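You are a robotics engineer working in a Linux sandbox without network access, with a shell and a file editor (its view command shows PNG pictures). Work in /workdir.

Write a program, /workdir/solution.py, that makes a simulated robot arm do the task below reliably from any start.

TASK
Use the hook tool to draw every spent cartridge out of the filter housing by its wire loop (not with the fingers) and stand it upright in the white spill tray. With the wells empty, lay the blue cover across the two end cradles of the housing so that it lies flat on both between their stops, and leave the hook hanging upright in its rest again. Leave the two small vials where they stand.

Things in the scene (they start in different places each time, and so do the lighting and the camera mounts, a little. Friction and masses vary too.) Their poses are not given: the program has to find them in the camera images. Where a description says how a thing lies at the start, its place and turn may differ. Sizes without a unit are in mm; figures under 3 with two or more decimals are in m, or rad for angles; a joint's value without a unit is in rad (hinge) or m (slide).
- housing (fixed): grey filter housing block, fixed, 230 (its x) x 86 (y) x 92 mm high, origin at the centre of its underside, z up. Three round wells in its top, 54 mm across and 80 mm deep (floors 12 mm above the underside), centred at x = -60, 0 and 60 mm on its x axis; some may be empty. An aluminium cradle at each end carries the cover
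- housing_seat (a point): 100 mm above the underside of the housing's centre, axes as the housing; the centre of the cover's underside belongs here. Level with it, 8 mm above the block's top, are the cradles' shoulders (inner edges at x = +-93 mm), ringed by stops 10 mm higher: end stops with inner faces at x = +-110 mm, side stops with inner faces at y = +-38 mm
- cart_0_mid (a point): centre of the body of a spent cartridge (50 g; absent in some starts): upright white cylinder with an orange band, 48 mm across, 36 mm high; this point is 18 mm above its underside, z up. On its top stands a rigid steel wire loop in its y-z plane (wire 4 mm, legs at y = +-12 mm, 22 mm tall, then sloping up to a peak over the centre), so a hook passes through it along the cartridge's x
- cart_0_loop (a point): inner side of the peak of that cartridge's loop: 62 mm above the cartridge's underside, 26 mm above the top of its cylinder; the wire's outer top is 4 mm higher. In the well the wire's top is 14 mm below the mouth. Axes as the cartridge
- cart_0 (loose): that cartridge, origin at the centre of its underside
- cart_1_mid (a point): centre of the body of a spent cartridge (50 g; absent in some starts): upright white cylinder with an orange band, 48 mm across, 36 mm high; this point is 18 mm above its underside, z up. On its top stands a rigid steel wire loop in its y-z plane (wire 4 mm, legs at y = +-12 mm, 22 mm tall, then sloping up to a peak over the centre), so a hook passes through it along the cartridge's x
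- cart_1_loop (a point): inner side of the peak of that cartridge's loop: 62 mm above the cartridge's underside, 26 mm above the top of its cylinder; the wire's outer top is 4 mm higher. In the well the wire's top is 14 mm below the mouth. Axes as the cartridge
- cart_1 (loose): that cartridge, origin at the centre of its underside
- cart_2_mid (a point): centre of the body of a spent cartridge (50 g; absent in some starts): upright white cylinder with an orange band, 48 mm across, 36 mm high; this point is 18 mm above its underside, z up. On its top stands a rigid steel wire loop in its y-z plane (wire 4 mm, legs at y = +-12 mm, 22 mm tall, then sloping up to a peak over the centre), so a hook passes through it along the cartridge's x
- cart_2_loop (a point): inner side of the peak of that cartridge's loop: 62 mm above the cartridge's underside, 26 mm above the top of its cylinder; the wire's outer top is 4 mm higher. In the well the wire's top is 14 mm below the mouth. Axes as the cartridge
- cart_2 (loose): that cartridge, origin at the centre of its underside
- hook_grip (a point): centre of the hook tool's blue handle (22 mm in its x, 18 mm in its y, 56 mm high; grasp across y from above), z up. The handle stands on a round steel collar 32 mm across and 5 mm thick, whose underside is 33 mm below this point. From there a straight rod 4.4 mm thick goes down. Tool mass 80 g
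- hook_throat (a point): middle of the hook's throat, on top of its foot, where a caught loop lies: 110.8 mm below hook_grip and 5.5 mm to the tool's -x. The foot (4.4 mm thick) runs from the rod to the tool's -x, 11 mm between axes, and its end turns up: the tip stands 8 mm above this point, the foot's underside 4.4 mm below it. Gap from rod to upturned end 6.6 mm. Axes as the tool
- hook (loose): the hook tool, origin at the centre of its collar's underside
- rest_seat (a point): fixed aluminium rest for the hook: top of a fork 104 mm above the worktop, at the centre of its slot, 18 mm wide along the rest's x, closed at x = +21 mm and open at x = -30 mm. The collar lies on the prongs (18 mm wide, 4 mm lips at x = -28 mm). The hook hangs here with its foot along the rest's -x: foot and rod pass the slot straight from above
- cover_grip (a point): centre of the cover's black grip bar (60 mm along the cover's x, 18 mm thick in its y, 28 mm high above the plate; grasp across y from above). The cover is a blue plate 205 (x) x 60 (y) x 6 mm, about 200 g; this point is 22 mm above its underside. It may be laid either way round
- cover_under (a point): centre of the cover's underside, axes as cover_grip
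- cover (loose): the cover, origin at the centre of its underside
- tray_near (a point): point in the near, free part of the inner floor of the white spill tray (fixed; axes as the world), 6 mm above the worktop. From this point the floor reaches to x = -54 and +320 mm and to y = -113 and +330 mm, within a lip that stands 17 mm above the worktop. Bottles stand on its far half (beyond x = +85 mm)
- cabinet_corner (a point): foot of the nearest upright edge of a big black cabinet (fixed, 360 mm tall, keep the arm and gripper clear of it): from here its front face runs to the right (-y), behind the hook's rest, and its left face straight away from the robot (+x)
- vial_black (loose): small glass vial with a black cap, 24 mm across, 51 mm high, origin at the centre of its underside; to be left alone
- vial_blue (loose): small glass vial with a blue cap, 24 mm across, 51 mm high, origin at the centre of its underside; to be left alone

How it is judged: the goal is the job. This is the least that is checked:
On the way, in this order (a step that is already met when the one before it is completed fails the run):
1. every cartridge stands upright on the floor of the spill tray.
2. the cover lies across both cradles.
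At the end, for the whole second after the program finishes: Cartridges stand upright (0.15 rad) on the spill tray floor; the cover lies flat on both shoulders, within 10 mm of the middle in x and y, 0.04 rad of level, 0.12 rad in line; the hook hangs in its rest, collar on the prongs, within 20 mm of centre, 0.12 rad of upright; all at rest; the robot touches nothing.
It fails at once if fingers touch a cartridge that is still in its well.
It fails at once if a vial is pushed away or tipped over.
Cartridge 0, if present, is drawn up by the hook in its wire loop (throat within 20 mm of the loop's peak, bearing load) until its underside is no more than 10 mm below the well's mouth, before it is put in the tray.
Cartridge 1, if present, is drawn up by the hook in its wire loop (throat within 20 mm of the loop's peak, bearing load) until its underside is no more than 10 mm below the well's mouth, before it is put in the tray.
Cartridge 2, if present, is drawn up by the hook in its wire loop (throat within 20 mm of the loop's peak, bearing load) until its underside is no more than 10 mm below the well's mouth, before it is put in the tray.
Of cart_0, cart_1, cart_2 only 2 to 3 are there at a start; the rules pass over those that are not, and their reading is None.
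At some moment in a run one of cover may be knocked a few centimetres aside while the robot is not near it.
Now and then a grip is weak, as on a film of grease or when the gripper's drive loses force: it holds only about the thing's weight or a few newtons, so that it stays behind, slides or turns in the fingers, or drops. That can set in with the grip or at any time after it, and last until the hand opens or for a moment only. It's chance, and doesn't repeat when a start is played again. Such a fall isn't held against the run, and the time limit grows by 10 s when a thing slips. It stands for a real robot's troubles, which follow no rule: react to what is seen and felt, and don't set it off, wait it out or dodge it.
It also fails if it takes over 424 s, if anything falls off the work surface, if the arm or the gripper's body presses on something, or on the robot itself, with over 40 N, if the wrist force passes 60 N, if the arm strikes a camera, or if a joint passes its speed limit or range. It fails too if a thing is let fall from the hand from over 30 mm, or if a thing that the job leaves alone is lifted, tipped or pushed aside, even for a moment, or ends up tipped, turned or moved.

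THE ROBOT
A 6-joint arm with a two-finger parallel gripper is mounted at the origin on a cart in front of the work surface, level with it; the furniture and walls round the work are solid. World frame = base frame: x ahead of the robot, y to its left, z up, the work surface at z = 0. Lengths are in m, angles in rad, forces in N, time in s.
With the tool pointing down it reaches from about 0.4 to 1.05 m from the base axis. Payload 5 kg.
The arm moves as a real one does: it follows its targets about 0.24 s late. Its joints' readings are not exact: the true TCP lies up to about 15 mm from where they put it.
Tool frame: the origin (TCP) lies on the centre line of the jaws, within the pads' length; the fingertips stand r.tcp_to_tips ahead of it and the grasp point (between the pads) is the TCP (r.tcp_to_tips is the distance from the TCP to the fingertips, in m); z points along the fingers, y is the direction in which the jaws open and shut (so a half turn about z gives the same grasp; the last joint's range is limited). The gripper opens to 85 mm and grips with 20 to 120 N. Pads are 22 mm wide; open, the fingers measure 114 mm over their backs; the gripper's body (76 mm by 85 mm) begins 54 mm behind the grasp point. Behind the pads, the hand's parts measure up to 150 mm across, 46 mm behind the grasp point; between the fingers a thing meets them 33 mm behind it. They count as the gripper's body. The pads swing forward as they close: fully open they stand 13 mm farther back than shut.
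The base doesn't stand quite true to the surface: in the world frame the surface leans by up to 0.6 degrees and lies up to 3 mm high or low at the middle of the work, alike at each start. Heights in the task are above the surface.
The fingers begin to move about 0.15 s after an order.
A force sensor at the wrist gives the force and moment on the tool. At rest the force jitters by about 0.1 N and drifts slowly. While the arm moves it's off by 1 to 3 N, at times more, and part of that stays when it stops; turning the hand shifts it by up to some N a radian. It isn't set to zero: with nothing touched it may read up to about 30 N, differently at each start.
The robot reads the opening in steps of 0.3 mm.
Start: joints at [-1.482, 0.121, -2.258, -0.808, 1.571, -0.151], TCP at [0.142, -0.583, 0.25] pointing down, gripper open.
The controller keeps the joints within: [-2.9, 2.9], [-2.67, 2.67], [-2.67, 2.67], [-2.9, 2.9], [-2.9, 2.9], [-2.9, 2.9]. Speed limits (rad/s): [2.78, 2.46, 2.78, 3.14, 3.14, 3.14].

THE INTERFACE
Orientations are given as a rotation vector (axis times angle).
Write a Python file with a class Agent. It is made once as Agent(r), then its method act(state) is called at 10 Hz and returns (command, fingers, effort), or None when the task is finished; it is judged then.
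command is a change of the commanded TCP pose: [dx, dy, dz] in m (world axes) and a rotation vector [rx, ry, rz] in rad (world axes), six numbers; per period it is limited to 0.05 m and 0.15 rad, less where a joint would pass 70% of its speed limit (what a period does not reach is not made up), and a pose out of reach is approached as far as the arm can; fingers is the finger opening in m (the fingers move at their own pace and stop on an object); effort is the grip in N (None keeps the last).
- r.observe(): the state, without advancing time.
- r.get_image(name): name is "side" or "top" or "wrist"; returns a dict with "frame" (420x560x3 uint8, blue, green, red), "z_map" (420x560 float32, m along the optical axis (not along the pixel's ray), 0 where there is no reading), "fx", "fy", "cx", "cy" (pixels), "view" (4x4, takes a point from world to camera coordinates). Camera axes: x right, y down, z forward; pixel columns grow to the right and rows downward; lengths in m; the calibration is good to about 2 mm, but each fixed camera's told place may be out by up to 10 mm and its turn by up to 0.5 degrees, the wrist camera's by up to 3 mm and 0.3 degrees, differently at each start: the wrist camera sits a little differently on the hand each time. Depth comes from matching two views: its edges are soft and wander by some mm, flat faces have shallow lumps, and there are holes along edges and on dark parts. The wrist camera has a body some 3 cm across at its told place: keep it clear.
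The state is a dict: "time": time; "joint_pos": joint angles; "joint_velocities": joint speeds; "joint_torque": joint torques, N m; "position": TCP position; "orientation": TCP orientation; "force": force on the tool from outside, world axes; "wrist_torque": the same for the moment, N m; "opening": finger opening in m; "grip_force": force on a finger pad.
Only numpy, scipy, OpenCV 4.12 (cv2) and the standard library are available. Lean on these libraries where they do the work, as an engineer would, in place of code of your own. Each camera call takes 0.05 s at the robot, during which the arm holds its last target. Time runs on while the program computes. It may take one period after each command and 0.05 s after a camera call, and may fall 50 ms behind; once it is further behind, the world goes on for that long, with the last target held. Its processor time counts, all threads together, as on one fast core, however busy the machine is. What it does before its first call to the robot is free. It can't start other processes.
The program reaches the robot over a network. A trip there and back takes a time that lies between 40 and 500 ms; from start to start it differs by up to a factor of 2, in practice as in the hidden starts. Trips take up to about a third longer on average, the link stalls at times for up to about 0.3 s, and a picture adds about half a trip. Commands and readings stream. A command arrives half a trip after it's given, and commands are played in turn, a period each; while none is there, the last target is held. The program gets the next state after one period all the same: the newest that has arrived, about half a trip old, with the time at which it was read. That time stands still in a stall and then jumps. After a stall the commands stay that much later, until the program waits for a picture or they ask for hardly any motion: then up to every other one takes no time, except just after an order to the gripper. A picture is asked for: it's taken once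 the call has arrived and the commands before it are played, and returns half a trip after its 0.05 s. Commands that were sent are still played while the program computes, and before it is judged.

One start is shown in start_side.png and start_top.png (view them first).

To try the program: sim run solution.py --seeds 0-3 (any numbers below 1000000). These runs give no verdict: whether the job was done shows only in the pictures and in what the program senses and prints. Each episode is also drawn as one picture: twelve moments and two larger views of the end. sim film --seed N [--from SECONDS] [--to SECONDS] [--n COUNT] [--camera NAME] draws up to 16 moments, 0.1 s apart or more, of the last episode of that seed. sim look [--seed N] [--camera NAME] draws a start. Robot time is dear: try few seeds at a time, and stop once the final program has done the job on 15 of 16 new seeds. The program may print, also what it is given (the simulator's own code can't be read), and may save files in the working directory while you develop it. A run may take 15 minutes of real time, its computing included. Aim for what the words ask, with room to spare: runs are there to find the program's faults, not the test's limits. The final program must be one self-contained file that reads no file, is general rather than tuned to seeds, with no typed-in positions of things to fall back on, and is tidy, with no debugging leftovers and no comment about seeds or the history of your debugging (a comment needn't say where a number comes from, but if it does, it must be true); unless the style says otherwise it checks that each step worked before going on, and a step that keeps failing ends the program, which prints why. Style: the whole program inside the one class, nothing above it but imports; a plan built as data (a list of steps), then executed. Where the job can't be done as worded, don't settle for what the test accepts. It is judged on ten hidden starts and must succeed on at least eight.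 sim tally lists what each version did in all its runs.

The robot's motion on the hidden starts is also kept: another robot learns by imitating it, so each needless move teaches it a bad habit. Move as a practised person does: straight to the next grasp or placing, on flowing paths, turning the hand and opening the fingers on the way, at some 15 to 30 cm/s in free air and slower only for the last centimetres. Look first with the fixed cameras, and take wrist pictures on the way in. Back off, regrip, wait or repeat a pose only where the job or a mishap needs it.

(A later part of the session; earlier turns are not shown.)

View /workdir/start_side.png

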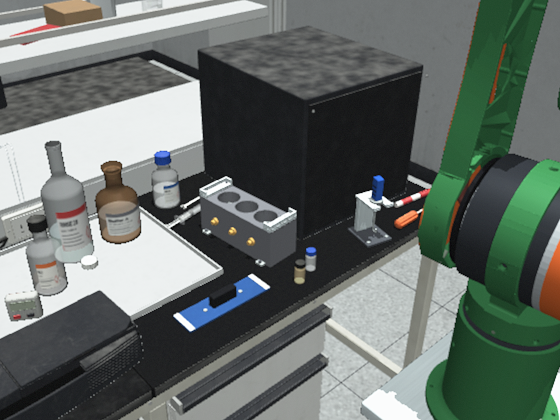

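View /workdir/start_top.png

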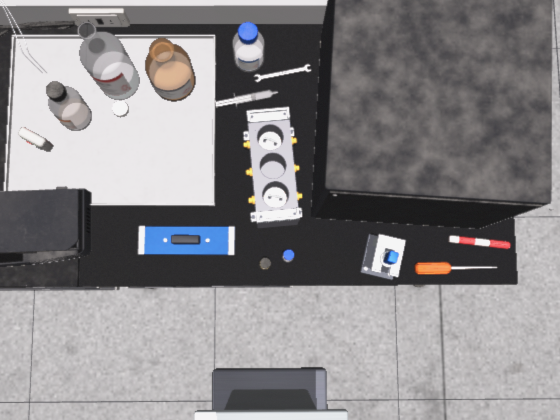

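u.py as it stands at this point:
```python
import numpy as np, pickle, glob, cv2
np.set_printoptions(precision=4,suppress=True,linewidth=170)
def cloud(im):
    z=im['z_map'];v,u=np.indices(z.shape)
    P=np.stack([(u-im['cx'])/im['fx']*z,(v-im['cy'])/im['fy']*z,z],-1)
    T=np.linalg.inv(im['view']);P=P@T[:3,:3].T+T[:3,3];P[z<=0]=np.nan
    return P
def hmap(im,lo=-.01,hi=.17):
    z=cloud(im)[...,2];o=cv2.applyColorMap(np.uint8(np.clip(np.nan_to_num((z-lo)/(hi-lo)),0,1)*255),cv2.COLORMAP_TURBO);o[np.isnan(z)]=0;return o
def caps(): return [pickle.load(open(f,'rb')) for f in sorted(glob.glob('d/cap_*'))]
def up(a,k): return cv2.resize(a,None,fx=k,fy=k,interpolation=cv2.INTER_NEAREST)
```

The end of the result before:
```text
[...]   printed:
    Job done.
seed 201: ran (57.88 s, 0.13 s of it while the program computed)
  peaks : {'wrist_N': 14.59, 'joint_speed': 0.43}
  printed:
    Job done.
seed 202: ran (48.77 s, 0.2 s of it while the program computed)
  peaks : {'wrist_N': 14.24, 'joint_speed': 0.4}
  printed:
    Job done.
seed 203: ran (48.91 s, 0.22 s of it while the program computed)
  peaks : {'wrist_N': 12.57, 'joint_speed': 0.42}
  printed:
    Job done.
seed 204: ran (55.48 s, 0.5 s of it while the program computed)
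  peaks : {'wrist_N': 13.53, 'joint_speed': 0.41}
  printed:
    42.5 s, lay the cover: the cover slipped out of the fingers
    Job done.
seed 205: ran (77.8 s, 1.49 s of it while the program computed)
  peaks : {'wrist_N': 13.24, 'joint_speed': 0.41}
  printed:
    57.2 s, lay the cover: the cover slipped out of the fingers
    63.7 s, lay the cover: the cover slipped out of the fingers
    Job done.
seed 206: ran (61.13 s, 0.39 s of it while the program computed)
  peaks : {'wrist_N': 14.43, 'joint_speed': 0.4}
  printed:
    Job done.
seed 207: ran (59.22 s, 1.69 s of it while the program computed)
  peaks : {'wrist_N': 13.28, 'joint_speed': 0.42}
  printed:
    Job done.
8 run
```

```bash
cd /workdir; sim run solution.py --seeds 208-215 | sed 's/(forces smoothed.*limit)//' | grep -v drawn; python3 -c "
import cv2,glob,numpy as np
T=[];S=[]
for s in range(200,216):
    f=cv2.imread(glob.glob('pics/film_*_%d.png'%s)[0])
    t=np.hstack([cv2.resize(f[675:,:600],(373,280)),f[735:1015,670:1110]]);T.append(cv2.putText(t,str(s),(5,40),0,.8,(0,0,255),2))
    S.append(cv2.putText(cv2.resize(np.hstack([f[70:190,60:230],f[520:640,960:1130]]),None,fx=1.45,fy=1.45),str(s),(5,20),0,.6,(0,0,255),2))
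cv2.imwrite('a.png',np.vstack([np.hstack(T[i:i+2]) for i in range(0,16,2)]));cv2.imwrite('b1.png',np.vstack([np.hstack(S[i:i+4]) for i in range(0,16,4)]))"
```

View /workdir/a.png

View /workdir/b1.png

```text
seed 208: ran (52.08 s, 0.12 s of it while the program computed)
  peaks : {'wrist_N': 14.55, 'joint_speed': 0.42}
  printed:
    Job done.
seed 209: ran (48.27 s, 0.11 s of it while the program computed)
  peaks : {'wrist_N': 12.91, 'joint_speed': 0.4}
  printed:
    Job done.
seed 210: ran (49.71 s, 0.09 s of it while the program computed)
  peaks : {'wrist_N': 13.75, 'joint_speed': 0.44}
  printed:
    Job done.
seed 211: ran (60.44 s, 0.1 s of it while the program computed)
  peaks : {'wrist_N': 14.22, 'joint_speed': 0.4}
  printed:
    Job done.
seed 212: ran (54.68 s, 0.14 s of it while the program computed)
  peaks : {'wrist_N': 12.5, 'joint_speed': 0.43}
  printed:
    41.6 s, lay the cover: the cover slipped out of the fingers
    Job done.
seed 213: ran (50.2 s, 0.12 s of it while the program computed)
  peaks : {'wrist_N': 12.53, 'joint_speed': 0.42}
  printed:
    Job done.
seed 214: ran (49.73 s, 0.07 s of it while the program computed)
  peaks : {'wrist_N': 14.83, 'joint_speed': 0.41}
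  printed:
    Job done.
seed 215: ran (51.64 s)
  peaks : {'wrist_N': 12.59, 'joint_speed': 0.43}
  printed:
    Job done.
8 run
```

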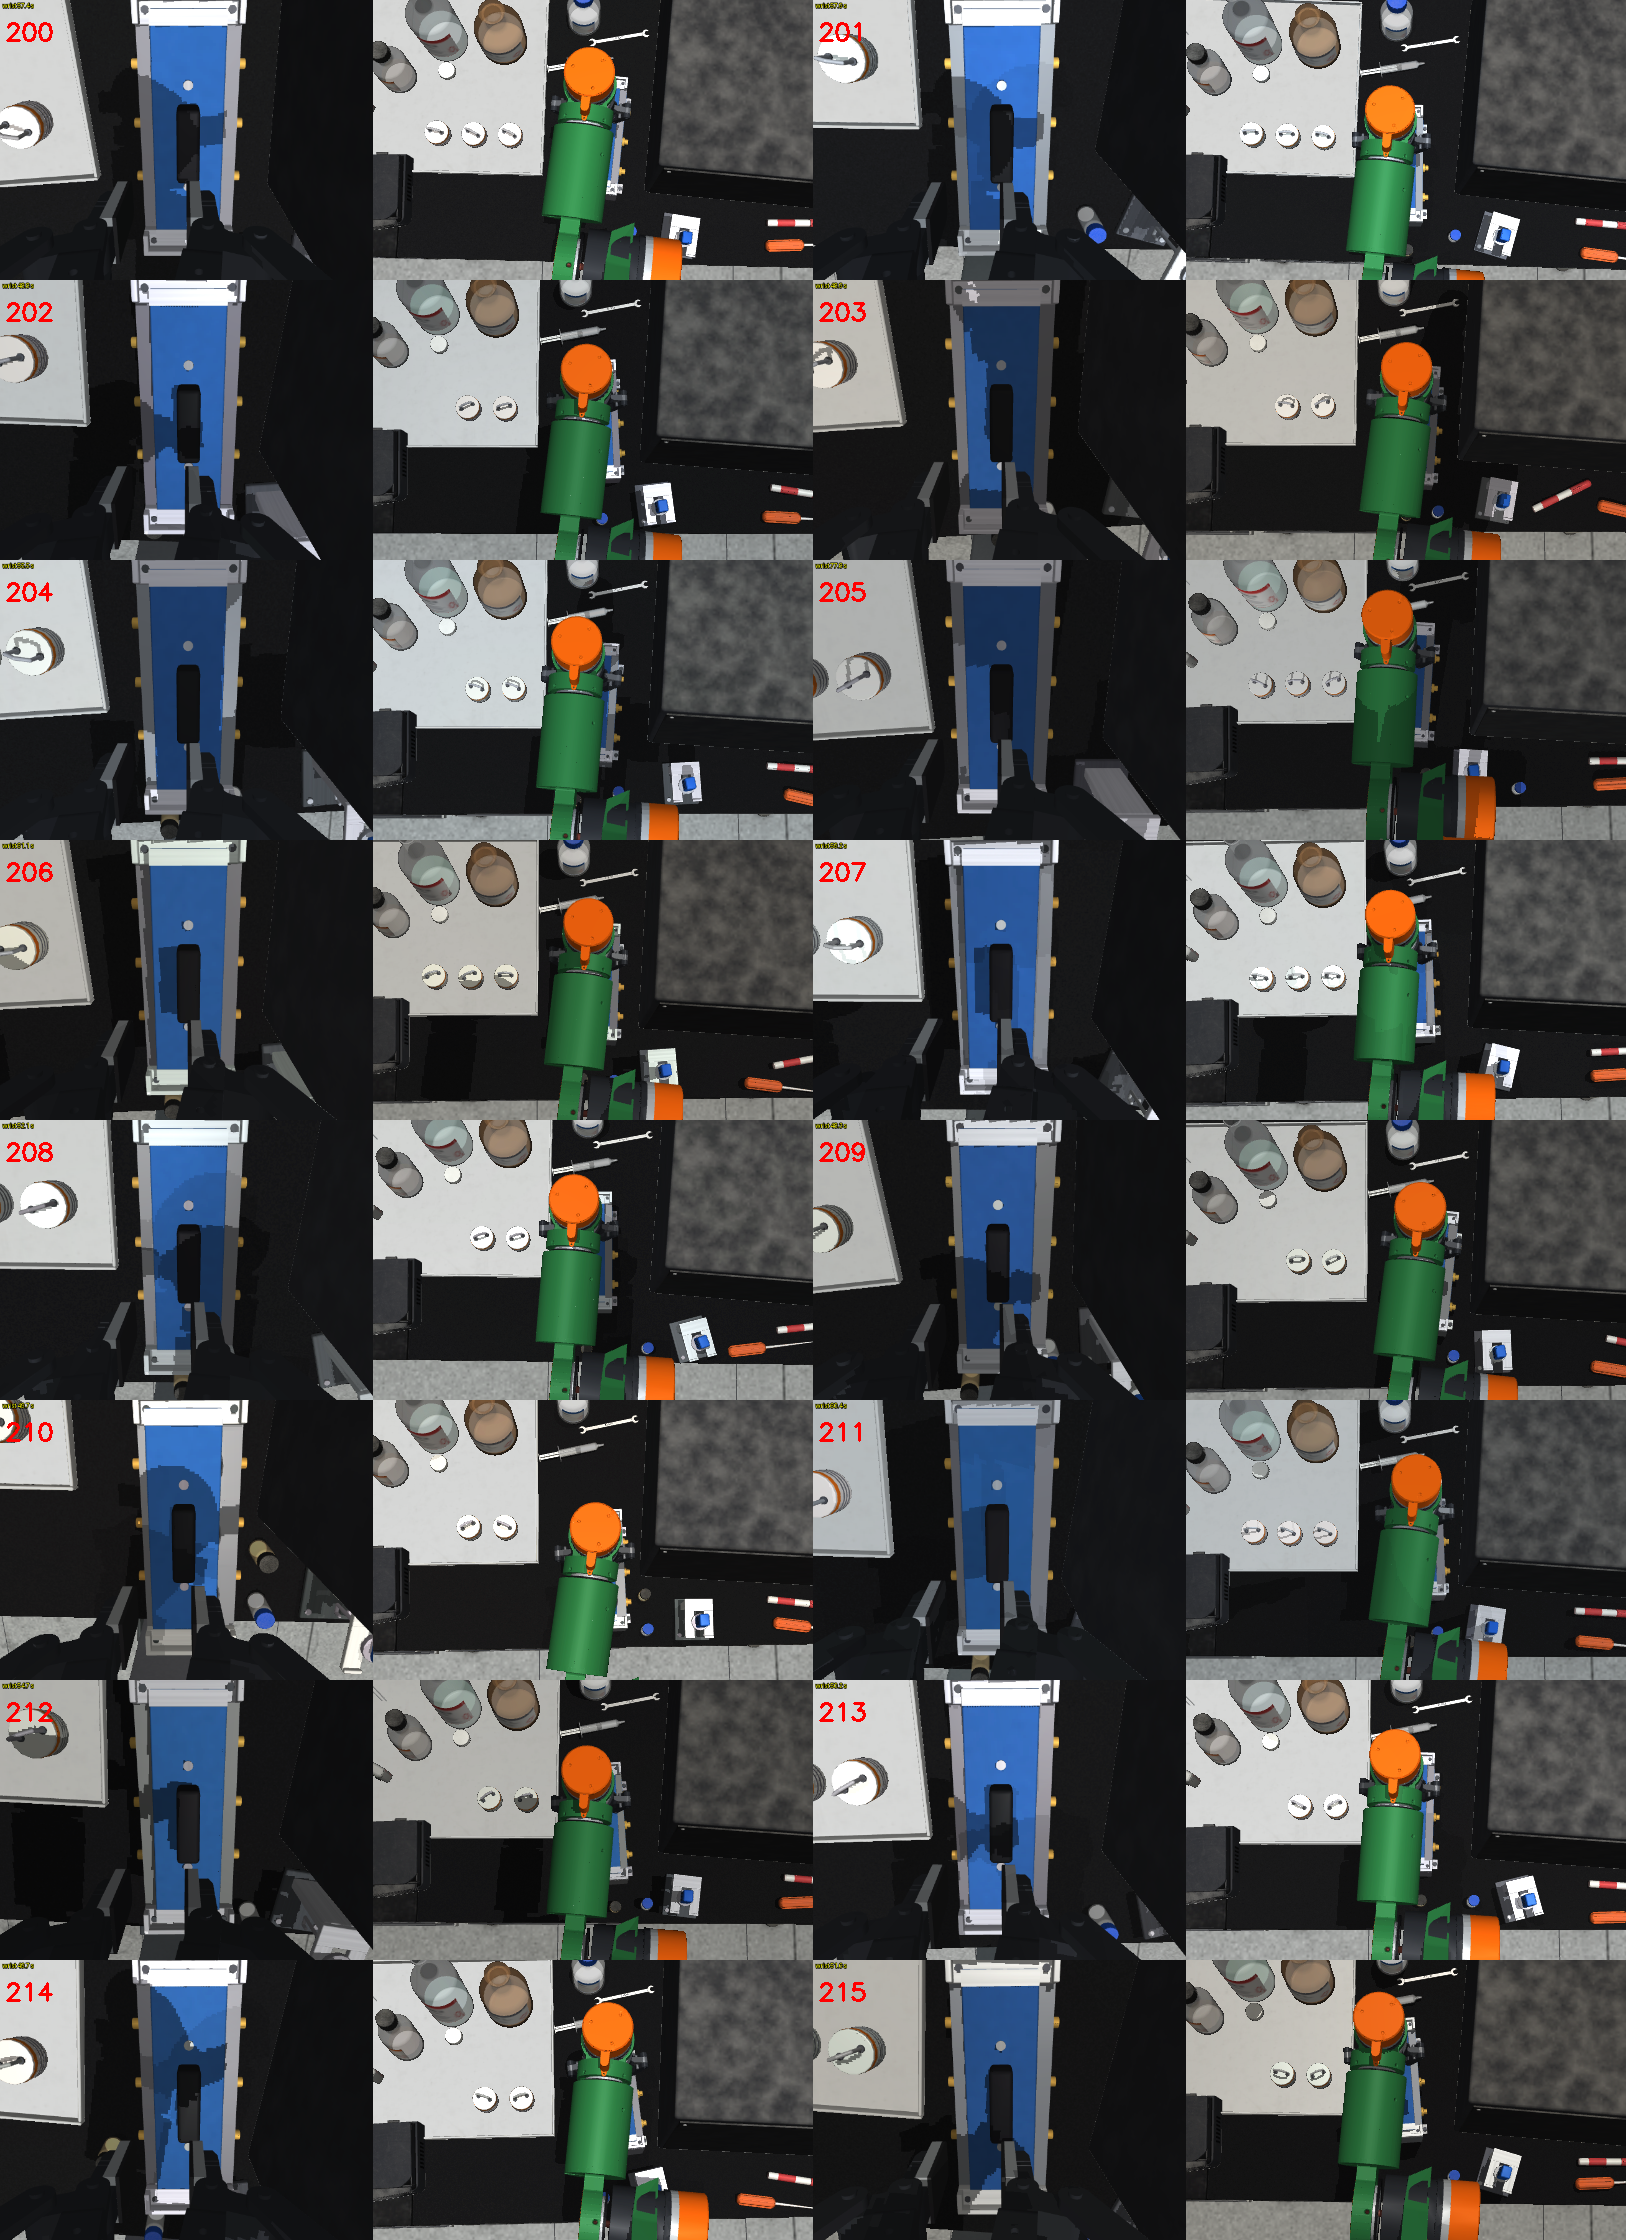

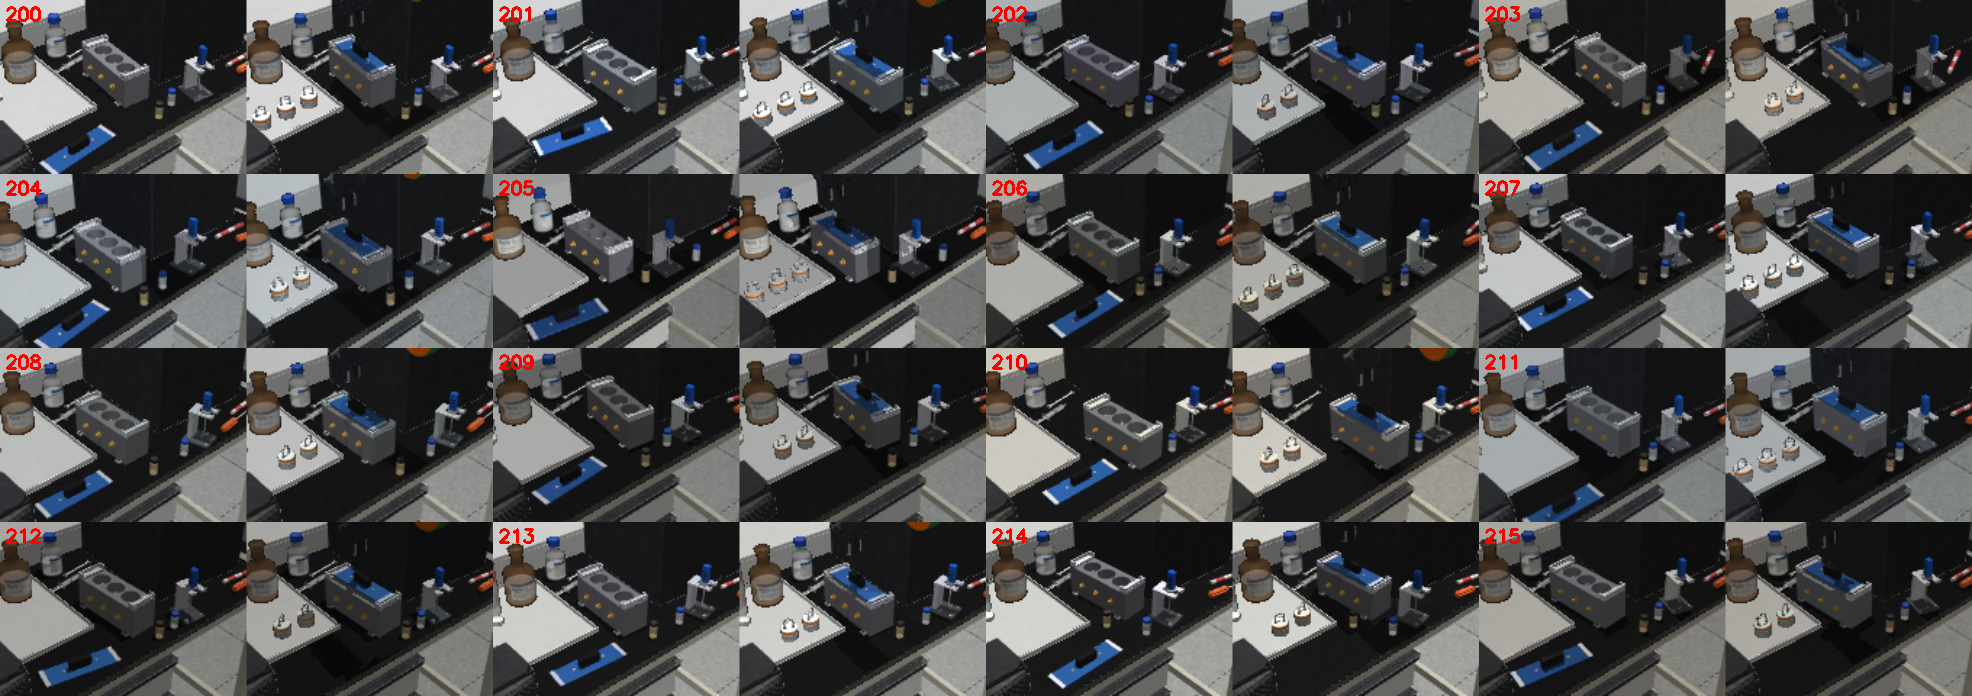

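```bash
cd /workdir; for x in "204 41.7 43.5" "205 56.4 58.2" "205 62.9 64.7" "212 40.8 42.6"; do set -- $x; sim film --seed $1 --from $2 --to $3 --n 6; done | awk '{print $2}' > o.txt; python3 -c "
import cv2,numpy as np
F=[cv2.imread(f.strip()) for f in open('o.txt')]
cv2.imwrite('a.png',cv2.resize(np.vstack([np.hstack(F[:2]),np.hstack(F[2:])]),None,fx=.83,fy=.83))"; sim tally | tail -6; grep -n -i "seed\|pickle\|open(\|print(" solution.py; rm -rf inj_*.py tip.py dev.py __pycache__
```

View /workdir/a.png

```text
version 20, tip.py: 1 runs, on seeds 21; peak wrist force 12 N, highest fall 2 mm, largest shift of a thing to be left alone 37 mm
version 21, dev.py: 4 runs, on seeds 5,13,16,18; peak wrist force 14 N, highest fall 2 mm, largest shift of a thing to be left alone 0 mm
version 22, solution.py: 8 runs, on seeds 100-107; peak wrist force 14 N, highest fall 2 mm, largest shift of a thing to be left alone 0 mm
version 23, dev.py: 1 runs, on seeds 106; peak wrist force 12 N, highest fall 2 mm, largest shift of a thing to be left alone 0 mm
version 24, dev.py: 1 runs, on seeds 106; peak wrist force 14 N, highest fall 2 mm, largest shift of a thing to be left alone 0 mm
version 25, solution.py as it stands: 16 runs, on seeds 200-215; peak wrist force 15 N, highest fall 20 mm, largest shift of a thing to be left alone 0 mm
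94:                    print(f"{self.state['time']:.1f} s, {name}: {why}")
96:                print(f"Giving up: could not {name} in {self.TRIES} tries.")
98:        print("Job done.")
```

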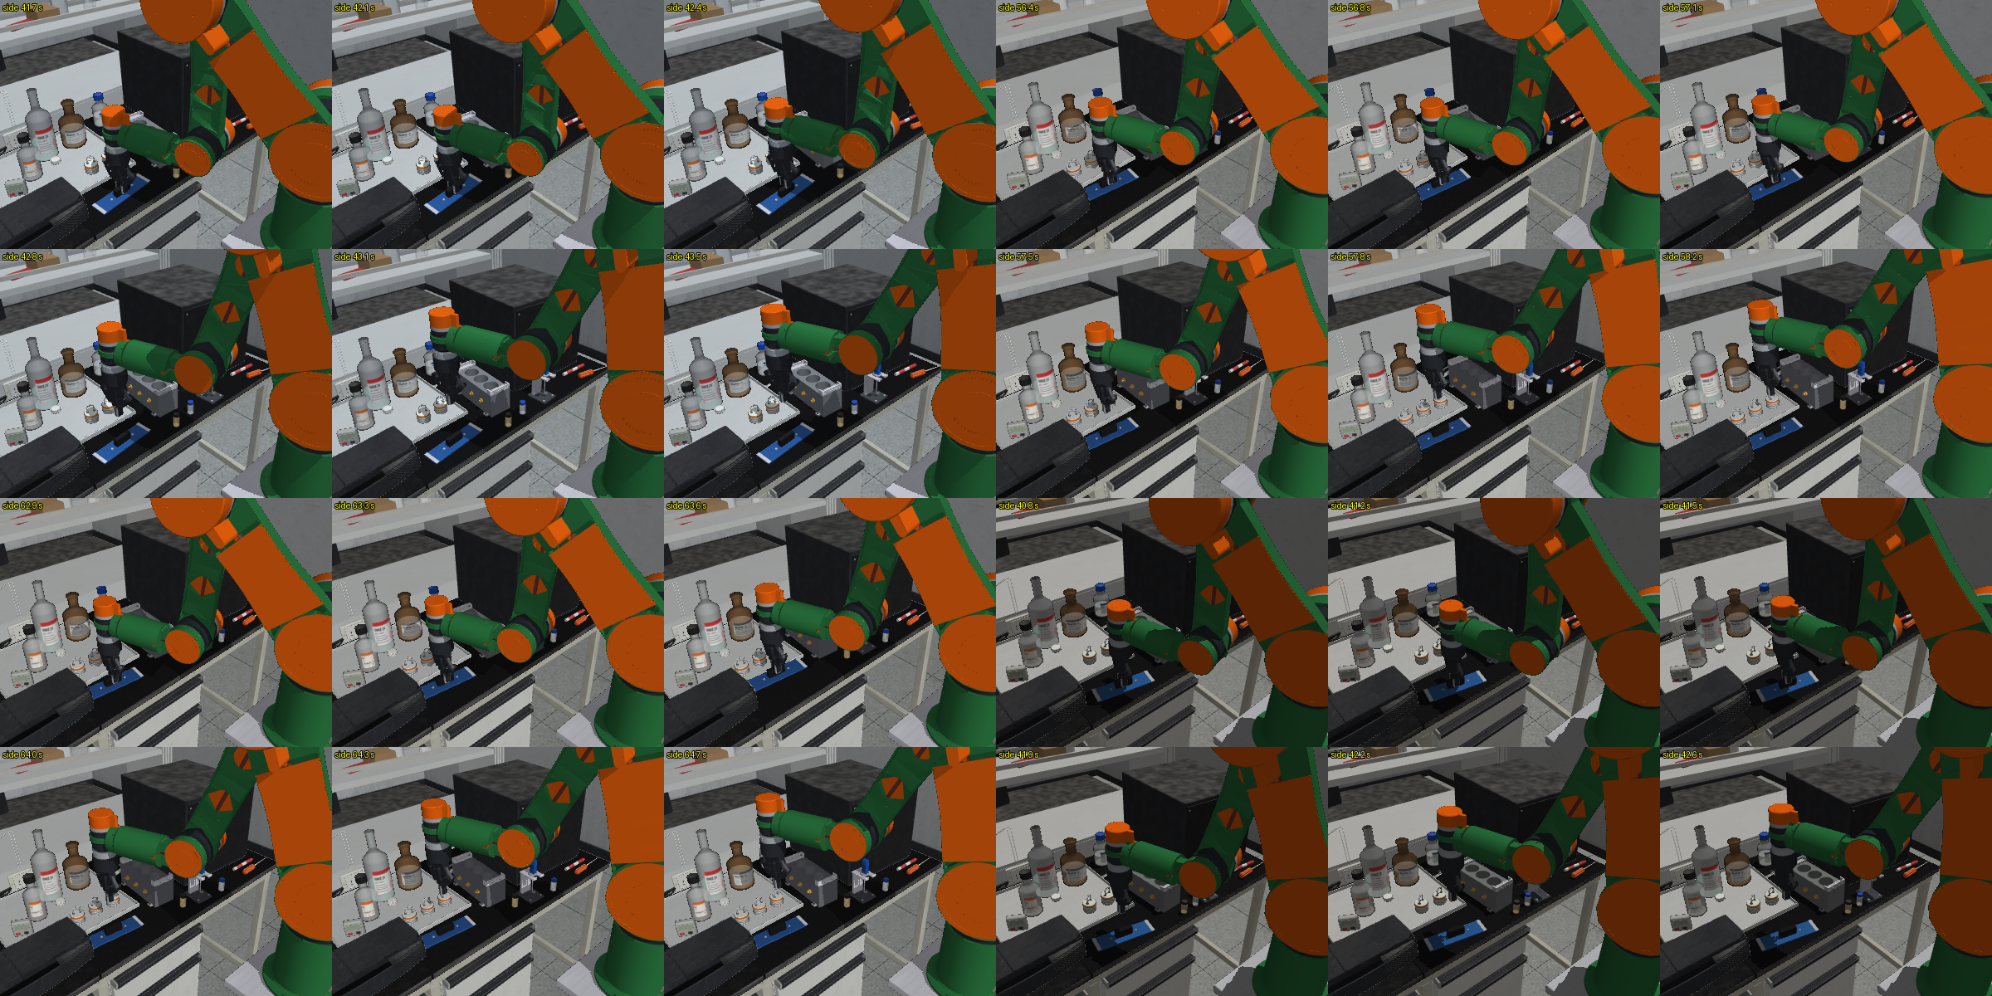

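```bash
cd /workdir; sim tally | cut -c1-190; python3 -c "
from u import *
log,ims,v=pickle.load(open('d/r_17449643.pkl','rb'))
T=[i for i in ims if i['name']=='top'];print([i['t'] for i in T])
F=[up(i['frame'][:310],2)[:,:1000] for i in T]
cv2.imwrite('a.png',np.vstack([np.hstack(F[:2]),np.hstack(F[2:4])]))"
```

View /workdir/a.png

```text
versions 1-13: 40 runs
version 14, inj_E.py: 2 runs, on seeds 20-21; peak wrist force 50 N, highest fall 815 mm, largest shift of a thing to be left alone 37 mm
version 15, inj_D.py: 1 runs, on seeds 18; peak wrist force 18 N, highest fall 62 mm, largest shift of a thing to be left alone 0 mm
version 16, inj_E.py: 1 runs, on seeds 20; peak wrist force 13 N, highest fall 98 mm, largest shift of a thing to be left alone 0 mm
version 17, tip.py: 1 runs, on seeds 21; peak wrist force 12 N, highest fall 2 mm, largest shift of a thing to be left alone 37 mm
version 18, tip.py: 3 runs, on seeds 18,21; peak wrist force 15 N, highest fall 3 mm, largest shift of a thing to be left alone 37 mm
version 19, tip.py: 1 runs, on seeds 21; peak wrist force 13 N, highest fall 4 mm, largest shift of a thing to be left alone 37 mm
version 20, tip.py: 1 runs, on seeds 21; peak wrist force 12 N, highest fall 2 mm, largest shift of a thing to be left alone 37 mm
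version 21, dev.py: 4 runs, on seeds 5,13,16,18; peak wrist force 14 N, highest fall 2 mm, largest shift of a thing to be left alone 0 mm
version 22, solution.py: 8 runs, on seeds 100-107; peak wrist force 14 N, highest fall 2 mm, largest shift of a thing to be left alone 0 mm
version 23, dev.py: 1 runs, on seeds 106; peak wrist force 12 N, highest fall 2 mm, largest shift of a thing to be left alone 0 mm
version 24, dev.py: 1 runs, on seeds 106; peak wrist force 14 N, highest fall 2 mm, largest shift of a thing to be left alone 0 mm
version 25, solution.py as it stands: 16 runs, on seeds 200-215; peak wrist force 15 N, highest fall 20 mm, largest shift of a thing to be left alone 0 mm
[0.0, 35.7, 57.9167, 68.625]
```

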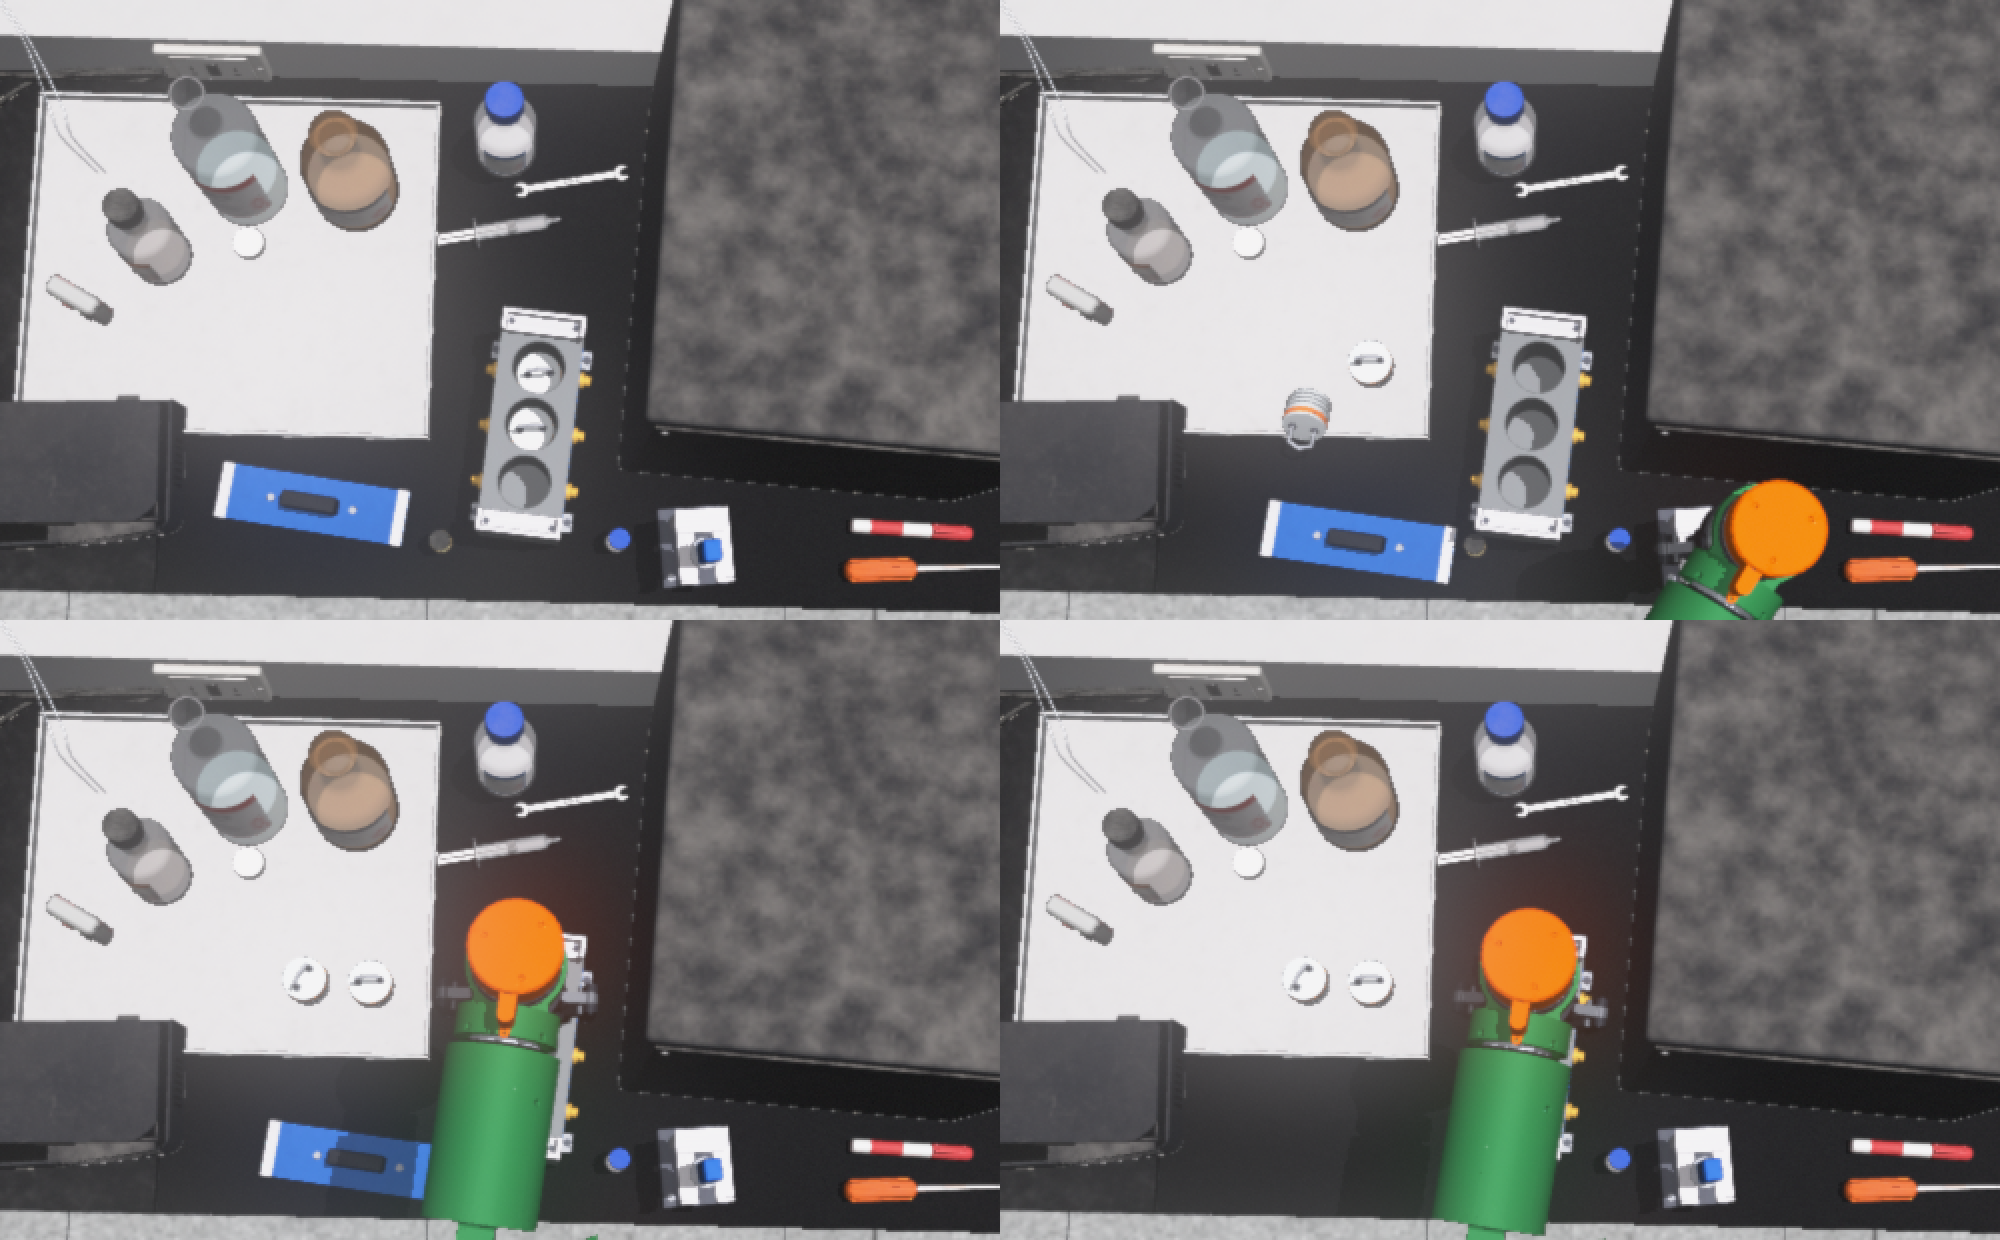

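```bash
cd /workdir; cp $(sim film --seed 21 --from 30 --to 35.5 --n 12 --camera top | awk '{print $2}') a.png
```

View /workdir/a.png

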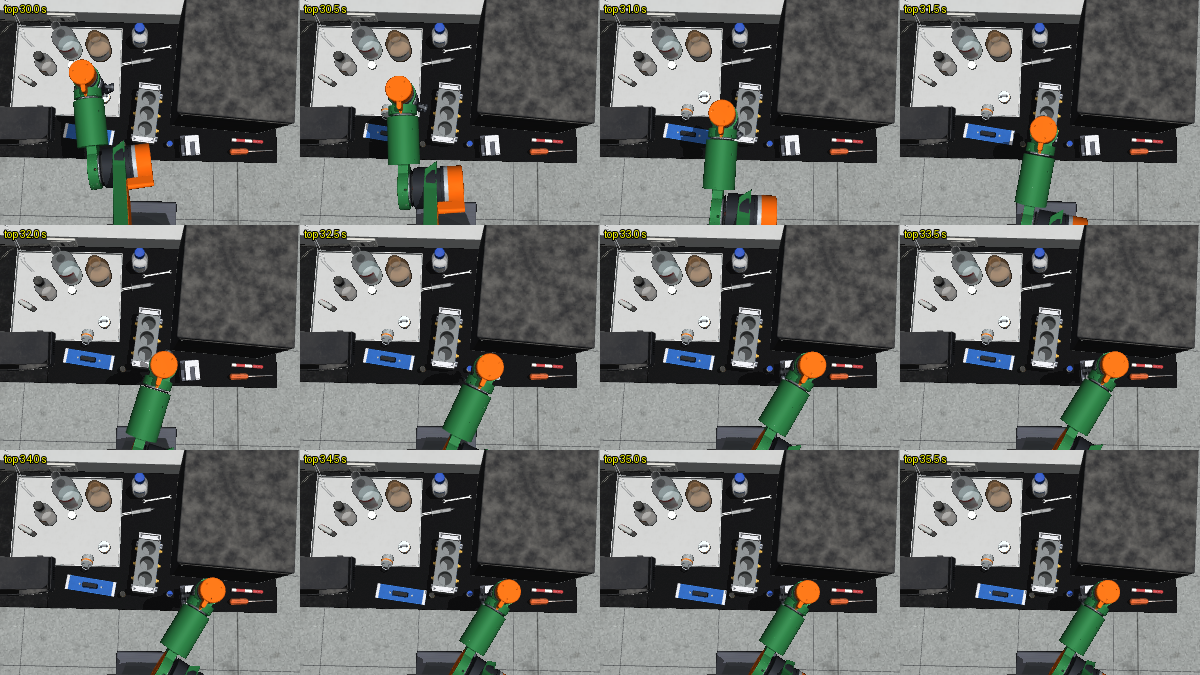

